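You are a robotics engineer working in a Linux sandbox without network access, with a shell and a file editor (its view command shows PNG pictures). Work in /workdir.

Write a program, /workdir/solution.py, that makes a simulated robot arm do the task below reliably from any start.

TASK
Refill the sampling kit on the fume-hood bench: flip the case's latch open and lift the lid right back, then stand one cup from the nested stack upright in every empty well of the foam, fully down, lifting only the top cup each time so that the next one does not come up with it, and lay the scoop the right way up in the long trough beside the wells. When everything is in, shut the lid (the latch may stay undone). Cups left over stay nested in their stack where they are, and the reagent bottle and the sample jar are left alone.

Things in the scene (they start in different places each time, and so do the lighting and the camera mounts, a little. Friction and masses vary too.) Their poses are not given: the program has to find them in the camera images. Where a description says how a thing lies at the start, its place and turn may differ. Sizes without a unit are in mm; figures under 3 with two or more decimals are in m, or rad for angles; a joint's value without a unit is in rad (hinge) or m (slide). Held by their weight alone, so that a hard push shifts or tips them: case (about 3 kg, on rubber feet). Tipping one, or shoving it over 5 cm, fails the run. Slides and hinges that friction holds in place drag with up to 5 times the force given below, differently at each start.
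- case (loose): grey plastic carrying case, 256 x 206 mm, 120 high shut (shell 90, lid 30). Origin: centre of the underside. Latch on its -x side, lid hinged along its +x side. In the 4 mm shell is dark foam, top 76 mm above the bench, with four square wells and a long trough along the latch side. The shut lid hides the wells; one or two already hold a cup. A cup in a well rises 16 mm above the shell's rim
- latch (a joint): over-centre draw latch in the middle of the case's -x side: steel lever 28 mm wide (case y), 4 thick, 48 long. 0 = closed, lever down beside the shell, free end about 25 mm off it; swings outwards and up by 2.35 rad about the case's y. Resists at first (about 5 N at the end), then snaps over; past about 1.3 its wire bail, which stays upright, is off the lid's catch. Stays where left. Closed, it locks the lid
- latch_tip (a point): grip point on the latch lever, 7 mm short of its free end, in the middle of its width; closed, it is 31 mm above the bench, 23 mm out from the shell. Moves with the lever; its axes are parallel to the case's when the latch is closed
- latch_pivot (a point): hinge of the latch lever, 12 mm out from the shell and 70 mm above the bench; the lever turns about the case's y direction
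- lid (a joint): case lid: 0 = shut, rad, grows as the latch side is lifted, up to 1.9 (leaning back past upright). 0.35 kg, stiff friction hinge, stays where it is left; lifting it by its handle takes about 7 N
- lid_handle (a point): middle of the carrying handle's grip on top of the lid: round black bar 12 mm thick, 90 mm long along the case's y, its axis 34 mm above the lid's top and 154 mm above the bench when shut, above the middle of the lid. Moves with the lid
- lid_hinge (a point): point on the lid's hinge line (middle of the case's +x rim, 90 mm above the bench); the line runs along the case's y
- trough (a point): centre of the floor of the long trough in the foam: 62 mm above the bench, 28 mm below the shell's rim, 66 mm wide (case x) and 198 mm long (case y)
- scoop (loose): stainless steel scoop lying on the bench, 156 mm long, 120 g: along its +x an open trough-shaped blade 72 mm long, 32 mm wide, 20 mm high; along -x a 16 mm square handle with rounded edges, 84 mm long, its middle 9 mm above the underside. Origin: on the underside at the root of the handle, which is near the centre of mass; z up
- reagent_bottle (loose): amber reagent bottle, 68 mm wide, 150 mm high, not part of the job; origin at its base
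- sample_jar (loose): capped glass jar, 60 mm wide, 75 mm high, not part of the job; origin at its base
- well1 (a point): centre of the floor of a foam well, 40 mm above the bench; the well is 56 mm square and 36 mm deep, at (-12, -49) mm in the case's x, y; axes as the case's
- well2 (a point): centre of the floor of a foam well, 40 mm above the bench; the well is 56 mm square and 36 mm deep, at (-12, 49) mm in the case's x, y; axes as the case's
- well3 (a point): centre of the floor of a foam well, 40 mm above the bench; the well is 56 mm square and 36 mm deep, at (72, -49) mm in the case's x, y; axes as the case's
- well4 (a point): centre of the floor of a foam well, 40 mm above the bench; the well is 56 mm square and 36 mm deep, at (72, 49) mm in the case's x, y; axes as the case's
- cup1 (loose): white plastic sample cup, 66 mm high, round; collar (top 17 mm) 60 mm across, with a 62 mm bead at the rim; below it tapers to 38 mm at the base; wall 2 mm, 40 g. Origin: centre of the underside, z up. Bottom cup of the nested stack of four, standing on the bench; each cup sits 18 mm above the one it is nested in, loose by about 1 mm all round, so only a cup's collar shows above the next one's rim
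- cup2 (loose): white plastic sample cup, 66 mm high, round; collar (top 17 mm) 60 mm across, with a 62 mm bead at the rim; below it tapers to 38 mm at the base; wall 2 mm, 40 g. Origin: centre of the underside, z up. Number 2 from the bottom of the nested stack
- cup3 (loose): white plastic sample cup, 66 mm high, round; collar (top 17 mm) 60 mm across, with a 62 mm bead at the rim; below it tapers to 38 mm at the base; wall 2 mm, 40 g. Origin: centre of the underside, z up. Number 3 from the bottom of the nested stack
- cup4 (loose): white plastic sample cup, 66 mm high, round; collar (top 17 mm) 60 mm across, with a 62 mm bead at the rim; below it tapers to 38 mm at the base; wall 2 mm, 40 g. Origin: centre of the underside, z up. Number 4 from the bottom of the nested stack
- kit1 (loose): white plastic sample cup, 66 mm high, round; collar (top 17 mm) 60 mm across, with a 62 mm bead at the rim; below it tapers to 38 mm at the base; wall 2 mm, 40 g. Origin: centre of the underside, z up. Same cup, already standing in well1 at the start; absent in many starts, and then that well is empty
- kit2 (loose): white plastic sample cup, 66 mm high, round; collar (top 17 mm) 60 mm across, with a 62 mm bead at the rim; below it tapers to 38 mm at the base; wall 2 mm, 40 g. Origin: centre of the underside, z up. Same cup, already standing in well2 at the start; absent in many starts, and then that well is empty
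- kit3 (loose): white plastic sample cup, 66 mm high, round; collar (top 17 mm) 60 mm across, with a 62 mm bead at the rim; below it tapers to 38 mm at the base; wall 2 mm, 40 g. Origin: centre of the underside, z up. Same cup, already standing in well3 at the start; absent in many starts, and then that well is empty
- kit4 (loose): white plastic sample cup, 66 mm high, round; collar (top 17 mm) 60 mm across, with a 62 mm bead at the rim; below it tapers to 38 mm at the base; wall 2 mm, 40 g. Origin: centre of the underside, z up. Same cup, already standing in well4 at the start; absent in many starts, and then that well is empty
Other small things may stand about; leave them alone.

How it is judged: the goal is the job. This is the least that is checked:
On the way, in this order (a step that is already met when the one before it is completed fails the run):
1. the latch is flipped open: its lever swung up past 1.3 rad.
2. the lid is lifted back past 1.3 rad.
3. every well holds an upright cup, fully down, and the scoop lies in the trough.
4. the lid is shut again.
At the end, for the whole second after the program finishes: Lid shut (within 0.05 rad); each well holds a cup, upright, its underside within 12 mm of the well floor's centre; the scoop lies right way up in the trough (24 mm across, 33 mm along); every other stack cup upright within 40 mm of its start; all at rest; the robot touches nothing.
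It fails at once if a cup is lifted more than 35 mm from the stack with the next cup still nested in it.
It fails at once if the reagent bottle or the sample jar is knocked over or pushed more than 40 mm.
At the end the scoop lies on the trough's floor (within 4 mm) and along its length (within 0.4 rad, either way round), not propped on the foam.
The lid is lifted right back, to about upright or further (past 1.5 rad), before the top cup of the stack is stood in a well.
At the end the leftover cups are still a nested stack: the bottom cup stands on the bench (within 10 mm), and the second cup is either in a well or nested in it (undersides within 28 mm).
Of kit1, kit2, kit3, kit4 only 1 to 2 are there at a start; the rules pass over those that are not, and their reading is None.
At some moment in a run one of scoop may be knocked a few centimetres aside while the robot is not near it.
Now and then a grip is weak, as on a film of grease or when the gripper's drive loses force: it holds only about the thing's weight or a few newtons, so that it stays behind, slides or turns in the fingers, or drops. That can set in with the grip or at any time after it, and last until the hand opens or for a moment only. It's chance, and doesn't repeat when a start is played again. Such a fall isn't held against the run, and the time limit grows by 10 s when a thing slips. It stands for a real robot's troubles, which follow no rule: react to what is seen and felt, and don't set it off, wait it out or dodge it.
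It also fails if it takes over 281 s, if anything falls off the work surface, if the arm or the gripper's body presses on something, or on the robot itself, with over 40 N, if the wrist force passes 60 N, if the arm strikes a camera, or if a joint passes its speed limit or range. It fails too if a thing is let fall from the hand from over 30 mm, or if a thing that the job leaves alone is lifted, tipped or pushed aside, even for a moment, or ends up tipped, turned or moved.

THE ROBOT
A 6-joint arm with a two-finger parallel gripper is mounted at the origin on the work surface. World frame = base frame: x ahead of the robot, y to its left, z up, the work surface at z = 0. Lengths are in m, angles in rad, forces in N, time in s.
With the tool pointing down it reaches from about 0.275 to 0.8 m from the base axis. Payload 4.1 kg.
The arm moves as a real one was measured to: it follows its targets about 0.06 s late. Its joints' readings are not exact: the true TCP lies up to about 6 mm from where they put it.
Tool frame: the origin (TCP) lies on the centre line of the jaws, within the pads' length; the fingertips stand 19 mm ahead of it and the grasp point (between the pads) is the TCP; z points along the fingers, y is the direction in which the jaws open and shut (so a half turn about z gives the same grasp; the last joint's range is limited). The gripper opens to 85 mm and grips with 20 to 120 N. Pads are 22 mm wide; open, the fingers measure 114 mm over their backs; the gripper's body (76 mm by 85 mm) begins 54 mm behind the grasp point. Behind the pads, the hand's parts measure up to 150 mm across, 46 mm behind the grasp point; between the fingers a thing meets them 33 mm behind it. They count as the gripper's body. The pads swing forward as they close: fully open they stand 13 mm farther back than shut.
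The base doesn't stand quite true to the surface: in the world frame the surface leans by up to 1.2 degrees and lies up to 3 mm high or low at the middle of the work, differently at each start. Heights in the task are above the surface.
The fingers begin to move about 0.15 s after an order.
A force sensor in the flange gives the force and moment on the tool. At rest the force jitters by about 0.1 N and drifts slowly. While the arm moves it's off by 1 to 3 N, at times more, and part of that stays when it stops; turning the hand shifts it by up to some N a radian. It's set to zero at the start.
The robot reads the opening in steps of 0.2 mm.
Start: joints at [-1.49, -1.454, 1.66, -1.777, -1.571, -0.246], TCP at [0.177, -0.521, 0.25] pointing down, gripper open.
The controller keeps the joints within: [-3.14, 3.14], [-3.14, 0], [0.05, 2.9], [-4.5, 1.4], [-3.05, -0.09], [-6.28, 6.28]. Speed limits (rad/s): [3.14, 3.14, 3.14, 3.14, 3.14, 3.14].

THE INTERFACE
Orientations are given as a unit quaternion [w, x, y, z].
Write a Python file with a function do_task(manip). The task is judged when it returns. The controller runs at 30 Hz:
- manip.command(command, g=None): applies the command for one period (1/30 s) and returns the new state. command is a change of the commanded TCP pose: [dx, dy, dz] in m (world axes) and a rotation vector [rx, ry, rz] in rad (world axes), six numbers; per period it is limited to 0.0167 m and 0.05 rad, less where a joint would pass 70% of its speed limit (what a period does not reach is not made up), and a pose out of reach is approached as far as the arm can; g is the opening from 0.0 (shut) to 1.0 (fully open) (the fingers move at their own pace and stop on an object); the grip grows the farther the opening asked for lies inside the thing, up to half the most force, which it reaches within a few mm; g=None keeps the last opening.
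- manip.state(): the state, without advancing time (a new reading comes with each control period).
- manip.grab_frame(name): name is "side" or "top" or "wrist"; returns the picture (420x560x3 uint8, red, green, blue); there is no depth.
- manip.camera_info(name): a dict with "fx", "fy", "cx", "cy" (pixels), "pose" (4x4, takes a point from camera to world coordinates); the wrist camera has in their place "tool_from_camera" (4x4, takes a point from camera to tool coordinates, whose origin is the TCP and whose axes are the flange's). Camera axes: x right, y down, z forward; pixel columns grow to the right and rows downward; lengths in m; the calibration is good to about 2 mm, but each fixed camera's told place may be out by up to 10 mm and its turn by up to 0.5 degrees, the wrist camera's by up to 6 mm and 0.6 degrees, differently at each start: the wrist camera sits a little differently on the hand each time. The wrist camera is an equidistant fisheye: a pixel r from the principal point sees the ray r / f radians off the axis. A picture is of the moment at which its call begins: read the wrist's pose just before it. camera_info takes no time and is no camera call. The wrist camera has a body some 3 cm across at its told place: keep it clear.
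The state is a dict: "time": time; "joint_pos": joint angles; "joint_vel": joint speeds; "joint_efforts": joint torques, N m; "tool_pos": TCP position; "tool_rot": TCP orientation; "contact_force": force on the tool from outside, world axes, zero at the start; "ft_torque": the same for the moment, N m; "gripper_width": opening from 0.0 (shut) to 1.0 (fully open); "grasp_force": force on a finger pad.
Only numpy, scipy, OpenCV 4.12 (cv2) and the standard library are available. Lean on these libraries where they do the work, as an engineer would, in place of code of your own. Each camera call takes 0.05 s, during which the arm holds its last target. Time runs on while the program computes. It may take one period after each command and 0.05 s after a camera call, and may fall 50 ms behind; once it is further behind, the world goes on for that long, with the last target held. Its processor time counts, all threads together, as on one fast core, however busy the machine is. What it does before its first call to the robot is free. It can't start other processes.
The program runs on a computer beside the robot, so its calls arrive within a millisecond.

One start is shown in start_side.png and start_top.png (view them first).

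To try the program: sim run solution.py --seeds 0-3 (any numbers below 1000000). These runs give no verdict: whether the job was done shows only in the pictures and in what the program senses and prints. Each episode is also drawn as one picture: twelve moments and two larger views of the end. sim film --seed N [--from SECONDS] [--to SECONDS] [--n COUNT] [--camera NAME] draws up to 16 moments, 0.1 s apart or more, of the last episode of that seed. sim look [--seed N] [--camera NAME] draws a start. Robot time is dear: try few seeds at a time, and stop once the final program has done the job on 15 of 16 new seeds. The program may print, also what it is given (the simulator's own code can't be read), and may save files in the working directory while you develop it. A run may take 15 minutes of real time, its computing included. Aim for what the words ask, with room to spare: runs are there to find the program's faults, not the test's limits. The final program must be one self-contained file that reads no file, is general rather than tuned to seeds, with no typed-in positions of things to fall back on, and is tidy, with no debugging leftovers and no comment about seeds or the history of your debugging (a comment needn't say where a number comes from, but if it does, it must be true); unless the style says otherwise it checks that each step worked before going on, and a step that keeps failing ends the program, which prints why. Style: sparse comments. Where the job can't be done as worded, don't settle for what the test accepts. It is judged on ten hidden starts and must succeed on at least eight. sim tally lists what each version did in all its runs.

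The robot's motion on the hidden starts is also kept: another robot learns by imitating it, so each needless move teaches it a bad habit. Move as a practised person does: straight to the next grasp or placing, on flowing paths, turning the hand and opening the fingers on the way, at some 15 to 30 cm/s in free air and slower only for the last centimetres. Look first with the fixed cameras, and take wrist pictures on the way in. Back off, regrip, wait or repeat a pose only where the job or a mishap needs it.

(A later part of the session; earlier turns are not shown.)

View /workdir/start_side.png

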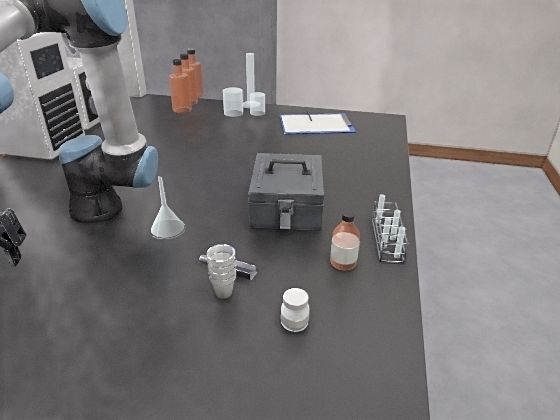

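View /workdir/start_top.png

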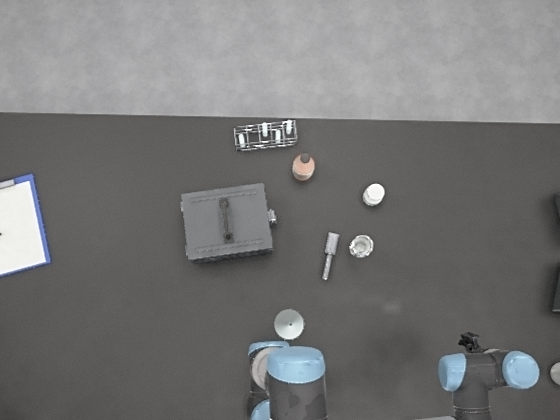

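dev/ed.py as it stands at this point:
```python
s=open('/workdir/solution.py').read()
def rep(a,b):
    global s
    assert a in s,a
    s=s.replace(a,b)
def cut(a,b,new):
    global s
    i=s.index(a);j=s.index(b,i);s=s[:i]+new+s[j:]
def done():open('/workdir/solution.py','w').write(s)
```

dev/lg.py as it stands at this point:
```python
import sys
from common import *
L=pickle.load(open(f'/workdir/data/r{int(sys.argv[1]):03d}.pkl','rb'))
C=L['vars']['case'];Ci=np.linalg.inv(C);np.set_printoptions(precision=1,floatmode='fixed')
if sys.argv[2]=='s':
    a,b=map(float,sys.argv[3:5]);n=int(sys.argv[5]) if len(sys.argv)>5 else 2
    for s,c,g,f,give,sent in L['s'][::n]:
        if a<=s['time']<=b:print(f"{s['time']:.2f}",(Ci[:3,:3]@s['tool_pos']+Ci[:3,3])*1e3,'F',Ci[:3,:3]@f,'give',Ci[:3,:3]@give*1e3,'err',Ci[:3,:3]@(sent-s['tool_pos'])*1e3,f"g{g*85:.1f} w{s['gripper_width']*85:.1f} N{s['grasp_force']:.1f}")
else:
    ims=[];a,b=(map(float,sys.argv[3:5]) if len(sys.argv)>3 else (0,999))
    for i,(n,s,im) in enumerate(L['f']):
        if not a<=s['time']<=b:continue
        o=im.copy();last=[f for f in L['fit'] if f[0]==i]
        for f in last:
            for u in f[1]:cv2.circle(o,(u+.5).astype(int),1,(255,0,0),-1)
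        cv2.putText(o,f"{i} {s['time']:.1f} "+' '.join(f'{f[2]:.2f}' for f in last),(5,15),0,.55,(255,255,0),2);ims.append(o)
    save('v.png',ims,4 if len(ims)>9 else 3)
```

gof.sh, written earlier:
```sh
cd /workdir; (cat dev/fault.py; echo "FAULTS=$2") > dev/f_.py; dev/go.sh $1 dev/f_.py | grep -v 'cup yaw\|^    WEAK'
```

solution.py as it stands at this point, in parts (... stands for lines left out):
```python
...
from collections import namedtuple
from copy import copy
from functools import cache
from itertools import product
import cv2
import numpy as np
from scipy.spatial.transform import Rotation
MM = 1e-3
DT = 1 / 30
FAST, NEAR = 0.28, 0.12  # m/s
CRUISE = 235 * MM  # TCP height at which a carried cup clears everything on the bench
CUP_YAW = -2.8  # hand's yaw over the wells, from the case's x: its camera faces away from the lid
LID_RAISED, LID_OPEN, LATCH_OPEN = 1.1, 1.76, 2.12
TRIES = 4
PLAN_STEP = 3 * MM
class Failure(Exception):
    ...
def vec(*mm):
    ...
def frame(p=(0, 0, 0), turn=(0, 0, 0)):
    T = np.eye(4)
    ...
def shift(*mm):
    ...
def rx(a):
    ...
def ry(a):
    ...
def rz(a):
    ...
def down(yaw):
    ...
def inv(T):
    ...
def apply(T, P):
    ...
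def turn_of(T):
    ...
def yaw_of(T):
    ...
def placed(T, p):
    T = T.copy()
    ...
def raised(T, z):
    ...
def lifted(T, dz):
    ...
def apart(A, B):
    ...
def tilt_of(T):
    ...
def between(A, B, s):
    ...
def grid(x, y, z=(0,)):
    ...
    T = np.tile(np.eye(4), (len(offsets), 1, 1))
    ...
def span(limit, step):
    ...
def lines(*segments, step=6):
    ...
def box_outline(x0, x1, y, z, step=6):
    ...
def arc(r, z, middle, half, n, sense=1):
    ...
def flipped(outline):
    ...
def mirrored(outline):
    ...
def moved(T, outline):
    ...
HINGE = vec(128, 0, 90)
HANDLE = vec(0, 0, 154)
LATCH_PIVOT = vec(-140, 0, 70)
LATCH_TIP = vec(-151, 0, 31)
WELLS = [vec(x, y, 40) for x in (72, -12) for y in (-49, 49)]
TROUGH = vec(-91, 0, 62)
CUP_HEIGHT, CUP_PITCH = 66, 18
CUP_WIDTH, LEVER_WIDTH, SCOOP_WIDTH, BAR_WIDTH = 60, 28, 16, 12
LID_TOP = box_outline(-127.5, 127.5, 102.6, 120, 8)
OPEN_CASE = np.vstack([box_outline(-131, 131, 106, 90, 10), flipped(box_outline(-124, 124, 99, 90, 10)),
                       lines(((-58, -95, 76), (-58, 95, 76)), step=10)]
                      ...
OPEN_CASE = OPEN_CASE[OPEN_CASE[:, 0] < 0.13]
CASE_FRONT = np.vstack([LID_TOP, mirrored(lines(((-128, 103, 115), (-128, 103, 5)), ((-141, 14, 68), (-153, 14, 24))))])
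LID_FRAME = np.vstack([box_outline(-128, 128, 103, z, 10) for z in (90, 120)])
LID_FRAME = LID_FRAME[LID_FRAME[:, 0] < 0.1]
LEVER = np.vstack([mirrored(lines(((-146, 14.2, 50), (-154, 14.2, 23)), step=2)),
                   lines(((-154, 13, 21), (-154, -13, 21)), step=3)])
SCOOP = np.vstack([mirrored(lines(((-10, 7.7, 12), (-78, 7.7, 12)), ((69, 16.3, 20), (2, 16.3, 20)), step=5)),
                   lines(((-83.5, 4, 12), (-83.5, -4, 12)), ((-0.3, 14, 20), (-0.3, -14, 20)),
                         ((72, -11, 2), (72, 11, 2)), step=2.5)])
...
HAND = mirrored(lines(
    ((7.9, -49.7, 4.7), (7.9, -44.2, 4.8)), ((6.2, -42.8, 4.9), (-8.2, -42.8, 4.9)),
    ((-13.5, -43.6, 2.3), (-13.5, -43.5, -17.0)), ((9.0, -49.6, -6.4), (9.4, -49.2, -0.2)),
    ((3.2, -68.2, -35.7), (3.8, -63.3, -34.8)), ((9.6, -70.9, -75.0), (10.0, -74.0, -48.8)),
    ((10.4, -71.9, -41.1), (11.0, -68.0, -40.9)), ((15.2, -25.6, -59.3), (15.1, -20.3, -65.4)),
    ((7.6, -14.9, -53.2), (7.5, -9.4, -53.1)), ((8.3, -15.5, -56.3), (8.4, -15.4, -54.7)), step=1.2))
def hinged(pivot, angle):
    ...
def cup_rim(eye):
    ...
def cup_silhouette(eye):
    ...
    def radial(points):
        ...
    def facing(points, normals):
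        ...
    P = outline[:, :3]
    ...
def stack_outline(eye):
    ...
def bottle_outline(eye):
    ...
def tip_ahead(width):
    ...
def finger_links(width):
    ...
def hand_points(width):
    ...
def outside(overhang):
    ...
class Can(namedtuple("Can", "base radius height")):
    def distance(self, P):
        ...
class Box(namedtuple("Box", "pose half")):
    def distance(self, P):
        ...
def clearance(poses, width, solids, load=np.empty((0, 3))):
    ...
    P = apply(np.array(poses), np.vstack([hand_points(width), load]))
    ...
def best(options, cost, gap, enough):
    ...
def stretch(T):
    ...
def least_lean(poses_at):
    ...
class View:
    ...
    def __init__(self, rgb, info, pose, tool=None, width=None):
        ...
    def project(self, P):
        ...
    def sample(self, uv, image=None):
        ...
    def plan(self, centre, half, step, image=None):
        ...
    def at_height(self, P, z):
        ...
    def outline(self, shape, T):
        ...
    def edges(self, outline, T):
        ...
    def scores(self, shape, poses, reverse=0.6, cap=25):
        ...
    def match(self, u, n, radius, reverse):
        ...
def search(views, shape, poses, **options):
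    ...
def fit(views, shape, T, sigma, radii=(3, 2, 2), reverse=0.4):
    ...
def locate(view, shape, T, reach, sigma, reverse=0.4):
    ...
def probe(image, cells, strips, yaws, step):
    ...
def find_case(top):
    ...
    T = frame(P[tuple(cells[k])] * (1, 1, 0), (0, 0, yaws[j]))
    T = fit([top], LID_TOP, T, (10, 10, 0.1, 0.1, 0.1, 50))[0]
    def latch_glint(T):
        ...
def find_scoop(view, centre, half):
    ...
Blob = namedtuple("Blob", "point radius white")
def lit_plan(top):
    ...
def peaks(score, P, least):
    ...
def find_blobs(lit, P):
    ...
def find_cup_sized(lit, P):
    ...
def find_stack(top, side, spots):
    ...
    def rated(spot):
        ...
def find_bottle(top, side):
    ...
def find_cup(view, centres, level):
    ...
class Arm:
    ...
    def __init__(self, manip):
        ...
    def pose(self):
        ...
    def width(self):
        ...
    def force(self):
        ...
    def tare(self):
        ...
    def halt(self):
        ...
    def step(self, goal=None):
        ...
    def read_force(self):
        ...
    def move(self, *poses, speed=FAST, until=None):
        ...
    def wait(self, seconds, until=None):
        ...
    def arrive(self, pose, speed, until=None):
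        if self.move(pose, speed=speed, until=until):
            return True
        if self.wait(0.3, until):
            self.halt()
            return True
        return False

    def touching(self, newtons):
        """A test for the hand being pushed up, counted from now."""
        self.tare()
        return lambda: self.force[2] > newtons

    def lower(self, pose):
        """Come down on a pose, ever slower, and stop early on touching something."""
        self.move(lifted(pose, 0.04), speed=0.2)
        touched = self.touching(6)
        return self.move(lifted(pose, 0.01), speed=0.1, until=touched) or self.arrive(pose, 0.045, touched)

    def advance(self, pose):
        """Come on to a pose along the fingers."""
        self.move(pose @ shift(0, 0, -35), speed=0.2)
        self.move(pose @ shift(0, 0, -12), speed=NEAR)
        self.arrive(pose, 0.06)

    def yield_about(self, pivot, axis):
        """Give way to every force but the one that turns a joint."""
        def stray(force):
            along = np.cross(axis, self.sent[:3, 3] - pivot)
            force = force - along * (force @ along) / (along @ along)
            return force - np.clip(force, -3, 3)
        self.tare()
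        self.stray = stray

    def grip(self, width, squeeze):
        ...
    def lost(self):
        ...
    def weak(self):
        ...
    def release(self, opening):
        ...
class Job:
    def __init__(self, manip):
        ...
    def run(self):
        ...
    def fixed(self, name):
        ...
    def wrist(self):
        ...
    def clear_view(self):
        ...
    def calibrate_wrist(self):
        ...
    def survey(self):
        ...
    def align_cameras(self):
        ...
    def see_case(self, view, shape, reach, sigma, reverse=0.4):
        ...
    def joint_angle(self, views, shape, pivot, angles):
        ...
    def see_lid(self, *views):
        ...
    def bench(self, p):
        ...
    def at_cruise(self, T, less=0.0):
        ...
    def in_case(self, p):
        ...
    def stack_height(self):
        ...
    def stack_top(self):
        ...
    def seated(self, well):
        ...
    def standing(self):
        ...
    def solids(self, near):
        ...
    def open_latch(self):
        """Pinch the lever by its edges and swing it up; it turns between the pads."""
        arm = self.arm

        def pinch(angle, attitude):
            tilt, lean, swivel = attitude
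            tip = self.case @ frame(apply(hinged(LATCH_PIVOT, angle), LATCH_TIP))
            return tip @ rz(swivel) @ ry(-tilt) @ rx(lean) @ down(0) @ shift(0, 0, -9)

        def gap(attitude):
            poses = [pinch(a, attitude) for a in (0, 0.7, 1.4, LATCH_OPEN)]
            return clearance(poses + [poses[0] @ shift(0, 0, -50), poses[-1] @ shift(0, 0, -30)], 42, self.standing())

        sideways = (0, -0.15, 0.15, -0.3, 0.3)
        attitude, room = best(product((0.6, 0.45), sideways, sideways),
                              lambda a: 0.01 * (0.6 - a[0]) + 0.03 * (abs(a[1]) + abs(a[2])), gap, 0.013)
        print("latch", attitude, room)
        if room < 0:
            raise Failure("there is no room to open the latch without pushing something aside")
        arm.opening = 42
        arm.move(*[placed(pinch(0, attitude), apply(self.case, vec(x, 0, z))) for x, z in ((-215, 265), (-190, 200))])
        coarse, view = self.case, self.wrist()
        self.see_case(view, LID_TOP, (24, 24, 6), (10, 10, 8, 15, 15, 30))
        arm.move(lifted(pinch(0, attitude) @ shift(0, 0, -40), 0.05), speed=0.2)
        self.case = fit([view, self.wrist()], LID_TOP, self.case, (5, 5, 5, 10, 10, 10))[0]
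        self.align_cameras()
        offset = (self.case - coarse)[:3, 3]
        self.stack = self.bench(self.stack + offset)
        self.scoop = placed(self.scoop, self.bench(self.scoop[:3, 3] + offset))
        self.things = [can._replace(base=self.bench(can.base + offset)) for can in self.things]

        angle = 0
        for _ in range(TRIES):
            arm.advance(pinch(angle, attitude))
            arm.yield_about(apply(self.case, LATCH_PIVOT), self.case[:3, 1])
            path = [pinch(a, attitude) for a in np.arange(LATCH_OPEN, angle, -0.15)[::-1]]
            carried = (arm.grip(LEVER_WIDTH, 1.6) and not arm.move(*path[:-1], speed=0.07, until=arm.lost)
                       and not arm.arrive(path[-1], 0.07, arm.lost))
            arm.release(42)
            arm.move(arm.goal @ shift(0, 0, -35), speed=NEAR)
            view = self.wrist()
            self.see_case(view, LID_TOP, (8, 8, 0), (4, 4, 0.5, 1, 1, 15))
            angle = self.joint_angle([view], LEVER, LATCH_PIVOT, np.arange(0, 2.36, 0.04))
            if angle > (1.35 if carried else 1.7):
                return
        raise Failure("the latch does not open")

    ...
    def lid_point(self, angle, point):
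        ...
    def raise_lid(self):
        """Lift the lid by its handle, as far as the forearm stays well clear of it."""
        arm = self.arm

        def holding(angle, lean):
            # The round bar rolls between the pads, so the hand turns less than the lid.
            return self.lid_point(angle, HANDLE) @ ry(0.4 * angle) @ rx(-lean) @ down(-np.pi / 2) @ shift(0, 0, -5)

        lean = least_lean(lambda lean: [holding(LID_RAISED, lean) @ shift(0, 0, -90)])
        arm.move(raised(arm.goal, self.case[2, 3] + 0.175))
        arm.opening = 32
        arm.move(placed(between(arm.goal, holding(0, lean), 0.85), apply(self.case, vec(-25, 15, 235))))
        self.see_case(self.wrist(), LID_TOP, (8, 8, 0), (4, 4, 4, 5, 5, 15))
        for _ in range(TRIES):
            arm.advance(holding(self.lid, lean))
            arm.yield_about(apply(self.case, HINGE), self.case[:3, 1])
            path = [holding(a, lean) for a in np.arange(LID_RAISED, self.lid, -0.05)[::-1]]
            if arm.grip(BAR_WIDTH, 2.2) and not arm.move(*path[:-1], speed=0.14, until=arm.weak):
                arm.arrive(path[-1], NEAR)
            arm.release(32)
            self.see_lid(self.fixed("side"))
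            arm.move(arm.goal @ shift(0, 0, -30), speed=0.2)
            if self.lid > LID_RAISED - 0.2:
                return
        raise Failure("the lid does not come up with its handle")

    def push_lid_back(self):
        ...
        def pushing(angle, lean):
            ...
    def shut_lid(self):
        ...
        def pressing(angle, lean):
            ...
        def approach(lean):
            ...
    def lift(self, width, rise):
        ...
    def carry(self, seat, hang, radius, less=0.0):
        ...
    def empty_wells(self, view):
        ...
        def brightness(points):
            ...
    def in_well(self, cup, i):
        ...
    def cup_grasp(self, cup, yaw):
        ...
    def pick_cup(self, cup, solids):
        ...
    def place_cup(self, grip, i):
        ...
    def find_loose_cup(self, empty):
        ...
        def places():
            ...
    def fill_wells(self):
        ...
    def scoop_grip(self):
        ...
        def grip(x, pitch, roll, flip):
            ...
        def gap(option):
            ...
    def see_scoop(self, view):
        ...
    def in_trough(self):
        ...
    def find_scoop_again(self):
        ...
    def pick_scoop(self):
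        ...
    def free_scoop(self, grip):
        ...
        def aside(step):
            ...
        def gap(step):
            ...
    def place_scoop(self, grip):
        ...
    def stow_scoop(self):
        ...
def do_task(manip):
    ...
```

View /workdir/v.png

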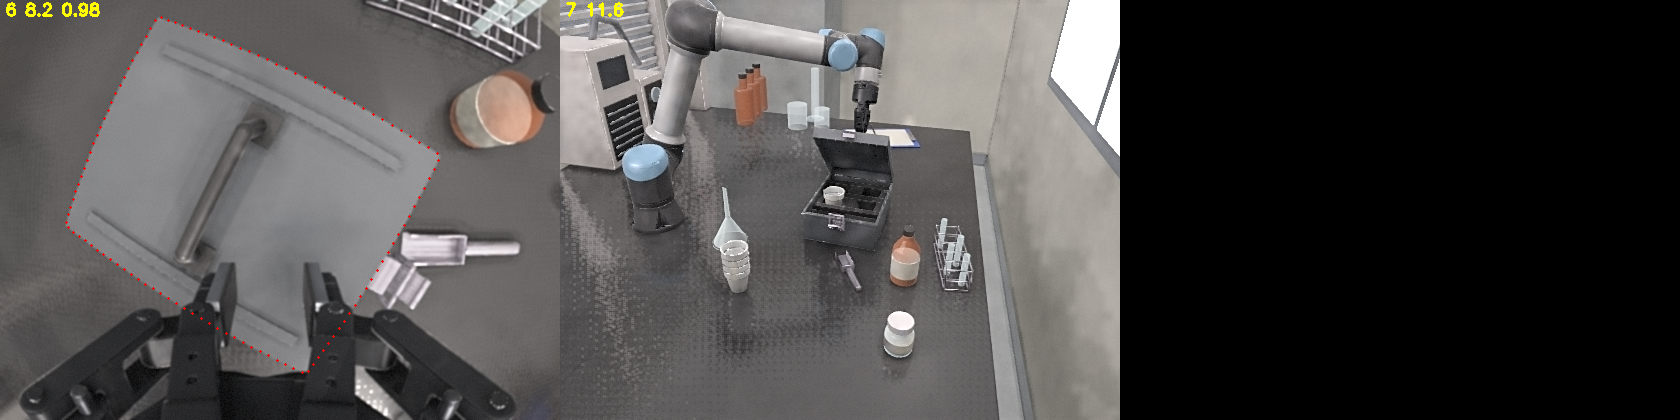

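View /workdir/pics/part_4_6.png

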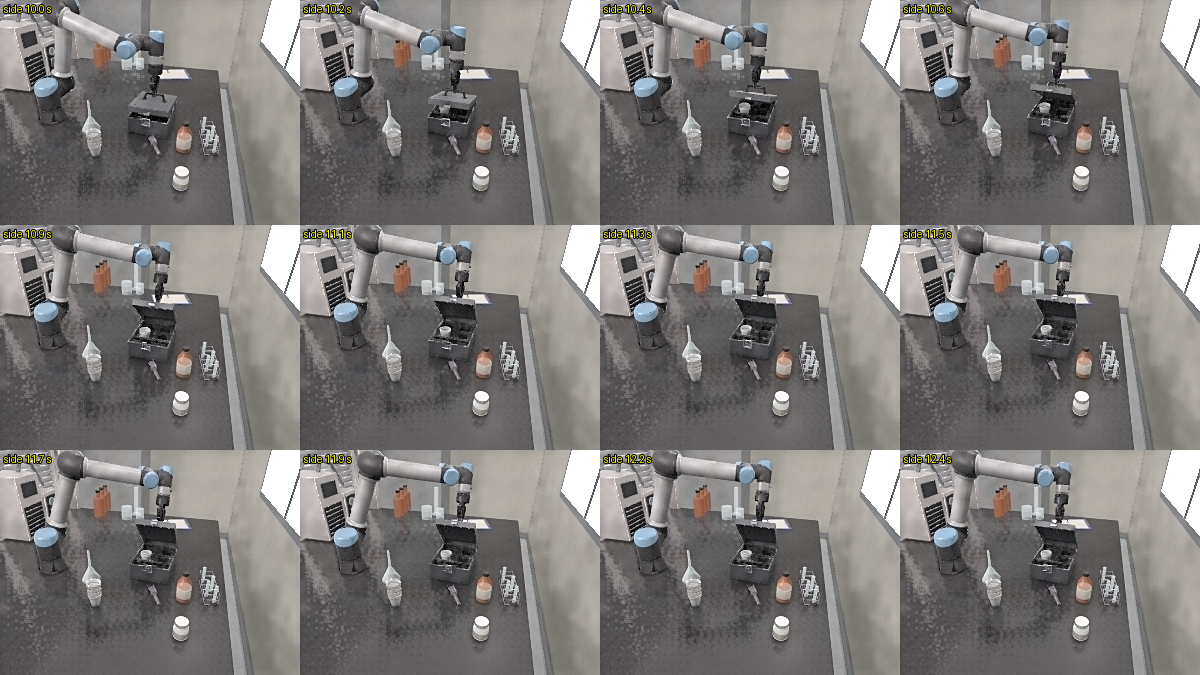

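```bash
cd /workdir/dev; cat > e.py <<'E'
from ed import *
cut('    def advance(self','    def yield_about','''    def advance(self, pose):
        """Come on to a pose along the fingers. False if something is in the way."""
        self.move(pose @ shift(0, 0, -35), speed=0.2)
        self.tare()

        def blocked():
            return self.force @ pose[:3, 2] < -10
        return not (self.move(pose @ shift(0, 0, -12), speed=NEAR, until=blocked) or self.arrive(pose, 0.06, blocked))

''')
cut('            arm.advance(pinch(angle','            arm.release(42)','''            reached = arm.advance(pinch(angle, attitude))
            arm.yield_about(apply(self.case, LATCH_PIVOT), self.case[:3, 1])
            path = [pinch(a, attitude) for a in np.arange(LATCH_OPEN, angle, -0.15)[::-1]]
            carried = reached and arm.grip(LEVER_WIDTH, 1.6) and arm.follow(path, 0.07, arm.lost)
''')
cut('            arm.advance(holding(self','            if self.lid > LID_RAISED - 0.2','''            reached = arm.advance(holding(self.lid, lean))
            arm.yield_about(apply(self.case, HINGE), self.case[:3, 1])
            path = [holding(a, lean) for a in np.arange(LID_RAISED, self.lid, -0.05)[::-1]]
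            carried = reached and arm.grip(BAR_WIDTH, 2.2) and arm.follow(path, 0.14, arm.weak)
            arm.release(32)
            self.see_lid(self.wrist())
            if carried:
                self.lid = LID_RAISED
            arm.move(arm.goal @ shift(0, 0, -30), speed=0.2)
''')
rep('''    def touching(self''','''    def follow(self, path, speed, until):
        """True if the end of the path is reached."""
        return not (self.move(*path[:-1], speed=speed, until=until) or self.arrive(path[-1], speed, until))

    def touching(self''')
done()
E
python3 e.py; cd ..; dev/gof.sh 6 "[(12,1,0.8,'drop'),(60,1,1.1,'drop'),(16,1,1.0,'drop')]"
```

```text
seed 6: ran (30.59 s, 0.14 s of it while the program computed)
  peaks (forces smoothed over 0.04 s; joint_speed as a share of its limit): {'wrist_N': 27.97, 'joint_speed': 0.58}
  printed:
    [0.3] stack [118, 58] 1
    [0.3] latch (0.6, 0, 0) 0.013
    [2.7] case 1.0 [7.405 2.371 4.168] [ 9.687 -5.534  8.579]
    [6.8] case 1.0 [-0.934  0.138  0.135] [-0.013  0.079  1.025]
    [6.8] angle 1.88 [np.float64(1.8800000000000001)]
    [8.1] case 0.979 [0.851 0.81  0.275] [ 2.494  0.903 -1.507]
    [10.2] FAULT 12 drop
    [10.5] angle 0.6 [np.float64(0.6)]
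    [13.0] angle 0.72 [np.float64(0.72)]
    [16.5] angle 0.72 [np.float64(0.72)]
    [20.5] angle 0.65 [np.float64(0.65)]
    [24.7] angle 0.52 [np.float64(0.52)]
    [29.3] angle 0.34 [np.float64(0.34)]
    [29.3] Stopped: the lid does not stay back.
    log 11
seed 6 drawn, picture: /workdir/pics/film_97_6.png
1 run
```

```bash
cd /workdir/dev; python3 lg.py 11 s 9.9 20.6 4; python3 lg.py 11 f 8 30
```

View /workdir/v.png

View /workdir/pics/film_97_6.png

```text
9.99 [ 16.6  -0.1 183.8] F [-7.2 -1.6 -9.9] give [ 0.2 -0.2 -0.0] err [ 1.7 -0.1  2.0] g9.8 w10.5 N33.0
10.12 [ 26.2  -0.1 194.5] F [-8.3 -1.1 -7.7] give [ 0.2 -0.2 -0.0] err [ 2.0 -0.1  1.8] g9.8 w10.5 N33.1
10.26 [ 36.9  -0.1 204.1] F [-8.4 -0.7 -8.2] give [ 0.2 -0.2 -0.0] err [ 2.0 -0.1  1.7] g16.0 w10.5 N33.0
10.39 [ 48.4  -0.2 212.6] F [-7.0  0.4 -4.8] give [0.0 0.0 0.0] err [ 2.3 -0.0  1.6] g32.0 w15.4 N3.7
10.57 [ 50.7  -0.2 214.1] F [ 0.3  0.1 -0.0] give [0.0 0.0 0.0] err [0.0 0.0 0.1] g32.0 w24.3 N0.0
10.71 [ 51.6  -0.1 218.2] F [-0.9  0.2 -1.2] give [0.0 0.0 0.0] err [ 0.2 -0.1  1.1] g32.0 w32.0 N0.0
10.84 [ 55.9  -0.2 234.2] F [-0.1 -0.2 -0.2] give [0.0 0.0 0.0] err [ 0.8 -0.0  2.3] g32.0 w32.0 N0.0
10.97 [ 63.4  -0.3 247.4] F [1.3 0.7 3.4] give [0.0 0.0 0.0] err [0.7 0.3 0.1] g32.0 w32.0 N0.0
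11.11 [ 64.8  -0.2 241.0] F [1.8 0.4 2.7] give [0.0 0.0 0.0] err [-0.4  0.2 -1.6] g32.0 w32.0 N0.0
11.24 [ 62.0   0.0 229.1] F [ 0.8 -0.6  1.5] give [0.0 0.0 0.0] err [-0.3 -0.0 -1.0] g32.0 w32.0 N0.0
11.38 [ 60.2   0.1 222.0] F [ 1.1 -0.0  1.6] give [0.0 0.0 0.0] err [-0.1 -0.1 -0.4] g32.0 w32.0 N0.0
11.51 [ 59.7   0.0 219.9] F [0.1 0.1 0.2] give [0.0 0.0 0.0] err [-0.0 -0.0  0.1] g9.8 w32.0 N0.0
11.64 [ 59.6  -0.0 220.0] F [ 0.3 -0.4  0.3] give [0.0 0.0 0.0] err [ 0.0  0.0 -0.0] g9.8 w30.7 N3.9
11.78 [ 57.5  -0.8 222.3] F [-19.2   2.1  21.2] give [-0.4  0.0  0.9] err [ 1.9  0.9 -1.8] g9.8 w11.7 N11.5
11.91 [ 58.0  -0.8 222.8] F [-11.0  -3.3  10.1] give [-0.7  0.0  1.6] err [ 1.3  0.8 -1.3] g9.8 w10.4 N26.0
12.04 [ 61.7  -0.2 223.7] F [-11.0  -1.9  -3.8] give [-0.7 -0.0  1.8] err [2.0 0.2 0.4] g9.8 w10.4 N25.3
12.18 [ 72.8  -0.0 228.1] F [-10.1  -0.3  -4.9] give [-0.7 -0.0  1.8] err [2.6 0.0 1.0] g9.8 w10.4 N25.2
12.31 [ 86.6  -0.1 233.0] F [-10.6  -0.6  -4.0] give [-0.7 -0.0  1.8] err [2.5 0.0 0.8] g9.8 w10.4 N24.8
12.44 [100.6  -0.1 236.5] F [-10.2   0.3  -2.5] give [-0.7 -0.0  1.8] err [2.6 0.1 0.5] g9.8 w10.4 N24.6
12.57 [114.6  -0.3 238.9] F [-11.7   0.1   1.8] give [-0.7 -0.0  1.8] err [ 2.7  0.3 -0.1] g9.8 w10.4 N24.6
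12.71 [124.9  -0.4 240.0] F [-11.5   0.3   5.0] give [-0.7 -0.0  1.9] err [ 1.8  0.4 -0.5] g9.8 w10.4 N24.7
12.84 [127.3  -0.4 239.9] F [-11.3  -0.2   3.3] give [-0.7 -0.0  1.9] err [ 1.1  0.3 -0.4] g32.0 w10.4 N24.7
12.97 [127.8  -0.2 239.7] F [-7.7 -1.0  3.1] give [-0.7 -0.0  1.9] err [ 0.6  0.2 -0.2] g32.0 w16.2 N0.0
13.16 [128.8   0.0 240.1] F [-0.3 -0.3 -0.5] give [-0.6 -0.0  1.6] err [ 0.2 -0.0  0.3] g32.0 w32.0 N0.0
13.29 [133.1   0.2 249.1] F [-0.5  0.2 -2.2] give [-0.5 -0.0  1.3] err [ 0.8 -0.1  1.9] g32.0 w32.0 N0.0
13.43 [136.5   2.7 271.3] F [ 1.1 -0.1 -1.4] give [-0.4 -0.0  1.0] err [-0.3  0.3  3.2] g32.0 w32.0 N0.0
13.56 [129.1   9.6 300.5] F [ 1.7  0.6 -1.5] give [-0.3 -0.0  0.8] err [-1.4  0.8  3.5] g32.0 w32.0 N0.0
13.69 [117.8  17.7 331.0] F [-0.2 -0.3 -0.2] give [-0.3 -0.0  0.7] err [-1.3  1.0  3.2] g32.0 w32.0 N0.0
13.82 [104.1  23.5 355.7] F [-0.5 -0.4  1.5] give [-0.2 -0.0  0.6] err [-1.8  0.5  1.8] g32.0 w32.0 N0.0
13.96 [ 85.6  24.9 368.9] F [-0.3  0.2 -0.7] give [-0.2 -0.0  0.5] err [-2.2  0.1  0.9] g32.0 w32.0 N0.0
14.09 [ 65.5  24.9 378.4] F [ 0.1 -0.4 -0.1] give [-0.1 -0.0  0.4] err [-2.1  0.1  1.0] g32.0 w32.0 N0.0
14.22 [ 44.6  24.9 384.5] F [ 1.0 -0.2  1.2] give [-0.1 -0.0  0.3] err [-2.3  0.1  0.2] g32.0 w32.0 N0.0
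14.36 [ 21.8  24.9 383.2] F [1.2 0.5 0.4] give [-0.1 -0.0  0.2] err [-2.5  0.1 -0.4] g32.0 w32.0 N0.0
14.49 [ -1.2  24.9 379.5] F [ 0.7  0.3 -0.1] give [-0.1 -0.0  0.2] err [-2.3  0.1 -0.5] g32.0 w32.0 N0.0
14.62 [-17.4  25.4 369.5] F [-1.2 -0.4  1.6] give [-0.1 -0.0  0.2] err [-0.8  0.3 -1.9] g32.0 w32.0 N0.0
14.76 [-20.2  27.2 346.7] F [-0.8 -0.1  1.3] give [-0.1 -0.0  0.1] err [ 0.4  0.3 -3.0] g32.0 w32.0 N0.0
14.89 [-17.7  29.2 322.7] F [-0.9  0.4 -0.9] give [-0.0 -0.0  0.1] err [ 0.4  0.1 -2.0] g32.0 w32.0 N0.0
15.03 [ -9.9  30.1 313.6] F [-1.1  0.4 -0.8] give [-0.0 -0.0  0.1] err [ 1.2 -0.1  0.1] g32.0 w32.0 N0.0
15.16 [  2.0  30.0 316.6] F [ 0.4 -0.4 -0.2] give [-0.0 -0.0  0.1] err [ 1.3 -0.0  0.5] g32.0 w32.0 N0.0
15.29 [ 14.6  30.0 321.6] F [-0.0 -0.3 -0.9] give [-0.0 -0.0  0.1] err [1.4 0.0 0.6] g32.0 w32.0 N0.0
15.43 [ 29.3  30.0 327.5] F [ 0.0 -0.2 -0.5] give [-0.0 -0.0  0.0] err [1.7 0.0 0.6] g32.0 w32.0 N0.0
15.56 [ 45.5  29.9 332.8] F [-0.8  0.0 -0.0] give [-0.0 -0.0  0.0] err [1.7 0.1 0.5] g32.0 w32.0 N0.0
15.69 [ 62.0  29.9 337.1] F [ 0.1 -0.1  0.2] give [-0.0 -0.0  0.0] err [1.8 0.1 0.3] g32.0 w32.0 N0.0
15.82 [ 78.8  30.0 340.2] F [-1.0 -0.1  0.8] give [-0.0 -0.0  0.0] err [1.8 0.0 0.3] g32.0 w32.0 N0.0
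15.96 [ 95.7  30.0 342.2] F [-0.6  0.6 -0.6] give [-0.0 -0.0  0.0] err [1.8 0.0 0.1] g32.0 w32.0 N0.0
16.09 [112.8  29.9 343.0] F [-0.2  0.7  0.3] give [-0.0 -0.0  0.0] err [1.8 0.1 0.0] g32.0 w32.0 N0.0
16.23 [129.8  30.0 342.8] F [-1.3 -0.1  0.2] give [-0.0 -0.0  0.0] err [ 1.8  0.0 -0.1] g32.0 w32.0 N0.0
16.36 [146.7  30.0 341.4] F [-1.0  0.1 -0.6] give [-0.0 -0.0  0.0] err [ 1.8  0.0 -0.2] g32.0 w32.0 N0.0
16.49 [160.7  30.1 339.5] F [ 0.5 -0.1  0.0] give [-0.0 -0.0  0.0] err [ 1.1 -0.1 -0.2] g32.0 w32.0 N0.0
16.68 [164.3  30.0 338.4] F [ 0.3 -0.3 -0.0] give [-0.0 -0.0  0.0] err [-0.1  0.0 -0.1] g32.0 w32.0 N0.0
16.81 [153.9  30.0 334.8] F [ 1.1 -0.0  0.1] give [-0.0 -0.0  0.0] err [-2.0 -0.0 -0.7] g32.0 w32.0 N0.0
16.94 [131.1  30.0 327.1] F [ 1.0 -0.2  1.1] give [-0.0 -0.0  0.0] err [-2.8  0.0 -0.9] g32.0 w32.0 N0.0
17.07 [106.3  30.0 318.8] F [-1.2  0.7 -0.6] give [-0.0 -0.0  0.0] err [-2.7  0.0 -0.9] g32.0 w32.0 N0.0
17.21 [ 81.4  30.0 310.4] F [-0.0  0.3 -0.2] give [-0.0 -0.0  0.0] err [-2.6  0.0 -0.9] g32.0 w32.0 N0.0
17.34 [ 56.7  30.0 302.1] F [0.7 0.2 0.2] give [-0.0 -0.0  0.0] err [-2.6  0.0 -0.9] g32.0 w32.0 N0.0
17.48 [ 31.9  30.0 293.7] F [ 0.3  0.3 -0.6] give [-0.0 -0.0  0.0] err [-2.6  0.0 -0.9] g32.0 w32.0 N0.0
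17.61 [  7.5  30.0 285.5] F [ 3.6 -1.1 -0.4] give [-0.0 -0.0  0.0] err [-2.9  0.0 -1.0] g32.0 w32.0 N1.4
17.74 [-17.3  30.0 277.1] F [ 3.8 -1.0 -0.0] give [-0.0 -0.0  0.0] err [-2.9  0.0 -1.0] g32.0 w32.0 N1.2
17.88 [-42.2  29.9 268.8] F [1.6 0.5 2.6] give [-0.0 -0.0  0.0] err [-2.7  0.1 -1.0] g32.0 w32.0 N0.0
18.01 [-66.9  29.9 260.5] F [0.7 0.6 2.7] give [-0.0 -0.0  0.0] err [-2.8  0.1 -1.0] g32.0 w32.0 N0.9
18.14 [-85.4  30.0 254.4] F [-2.4  0.1 -0.8] give [-0.0 -0.0  0.0] err [-1.1  0.0 -0.3] g32.0 w32.0 N0.0
18.27 [-83.9  30.0 256.1] F [-1.4  0.5 -0.8] give [-0.0 -0.0  0.0] err [1.2 0.0 0.7] g32.0 w32.0 N0.0
18.41 [-72.7  30.0 261.9] F [-0.2  0.3 -0.5] give [-0.0 -0.0  0.0] err [1.3 0.0 0.7] g32.0 w32.0 N0.0
18.54 [-62.1  30.0 269.8] F [0.4 0.0 0.2] give [-0.0 -0.0  0.0] err [ 1.1 -0.0  1.0] g32.0 w32.0 N0.0
18.68 [-50.8  30.0 280.0] F [-0.6  0.1 -0.2] give [-0.0 -0.0  0.0] err [1.3 0.0 1.2] g32.0 w32.0 N0.0
18.81 [-37.7  30.0 290.7] F [ 0.0 -0.4  0.8] give [-0.0 -0.0  0.0] err [1.5 0.0 1.1] g32.0 w32.0 N0.0
18.94 [-23.8  30.0 300.6] F [-0.4  0.2 -0.0] give [-0.0 -0.0  0.0] err [1.5 0.0 1.0] g32.0 w32.0 N0.0
19.07 [ -9.3  29.9 309.5] F [0.8 0.3 0.2] give [-0.0 -0.0  0.0] err [1.6 0.1 0.9] g32.0 w32.0 N0.0
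19.21 [  5.8  30.0 317.5] F [0.2 0.9 0.1] give [-0.0 -0.0  0.0] err [1.6 0.0 0.8] g32.0 w32.0 N0.0
19.34 [ 21.4  30.0 324.4] F [ 0.3  0.2 -0.3] give [-0.0 -0.0  0.0] err [1.7 0.0 0.7] g32.0 w32.0 N0.0
19.48 [ 37.4  30.0 330.3] F [-0.7 -0.2  0.6] give [-0.0 -0.0  0.0] err [1.7 0.0 0.6] g32.0 w32.0 N0.0
19.61 [ 53.8  30.0 335.1] F [-0.3  0.1  1.0] give [-0.0 -0.0  0.0] err [1.8 0.0 0.4] g32.0 w32.0 N0.0
19.74 [ 70.4  30.0 338.7] F [-0.2 -0.1  0.9] give [-0.0 -0.0  0.0] err [1.8 0.0 0.3] g32.0 w32.0 N0.0
19.88 [ 87.3  29.9 341.3] F [-0.0 -0.5 -0.6] give [-0.0 -0.0  0.0] err [1.8 0.1 0.2] g32.0 w32.0 N0.0
20.01 [104.2  29.9 342.7] F [-0.1  0.5  0.1] give [-0.0 -0.0  0.0] err [1.8 0.1 0.1] g32.0 w32.0 N0.0
20.14 [121.3  30.0 343.0] F [-0.3  0.2  0.0] give [-0.0 -0.0  0.0] err [ 1.8  0.0 -0.0] g32.0 w32.0 N0.0
20.27 [138.3  30.0 342.2] F [-0.3 -0.1  0.5] give [-0.0 -0.0  0.0] err [ 1.8  0.0 -0.2] g32.0 w32.0 N0.0
20.41 [154.6  30.0 340.4] F [ 0.6  0.3 -0.2] give [-0.0 -0.0  0.0] err [ 1.6 -0.0 -0.2] g32.0 w32.0 N0.0
20.59 [164.3  30.0 338.8] F [-1.0  0.1  0.8] give [-0.0 -0.0  0.0] err [ 0.2 -0.0 -0.0] g32.0 w32.0 N0.0
```

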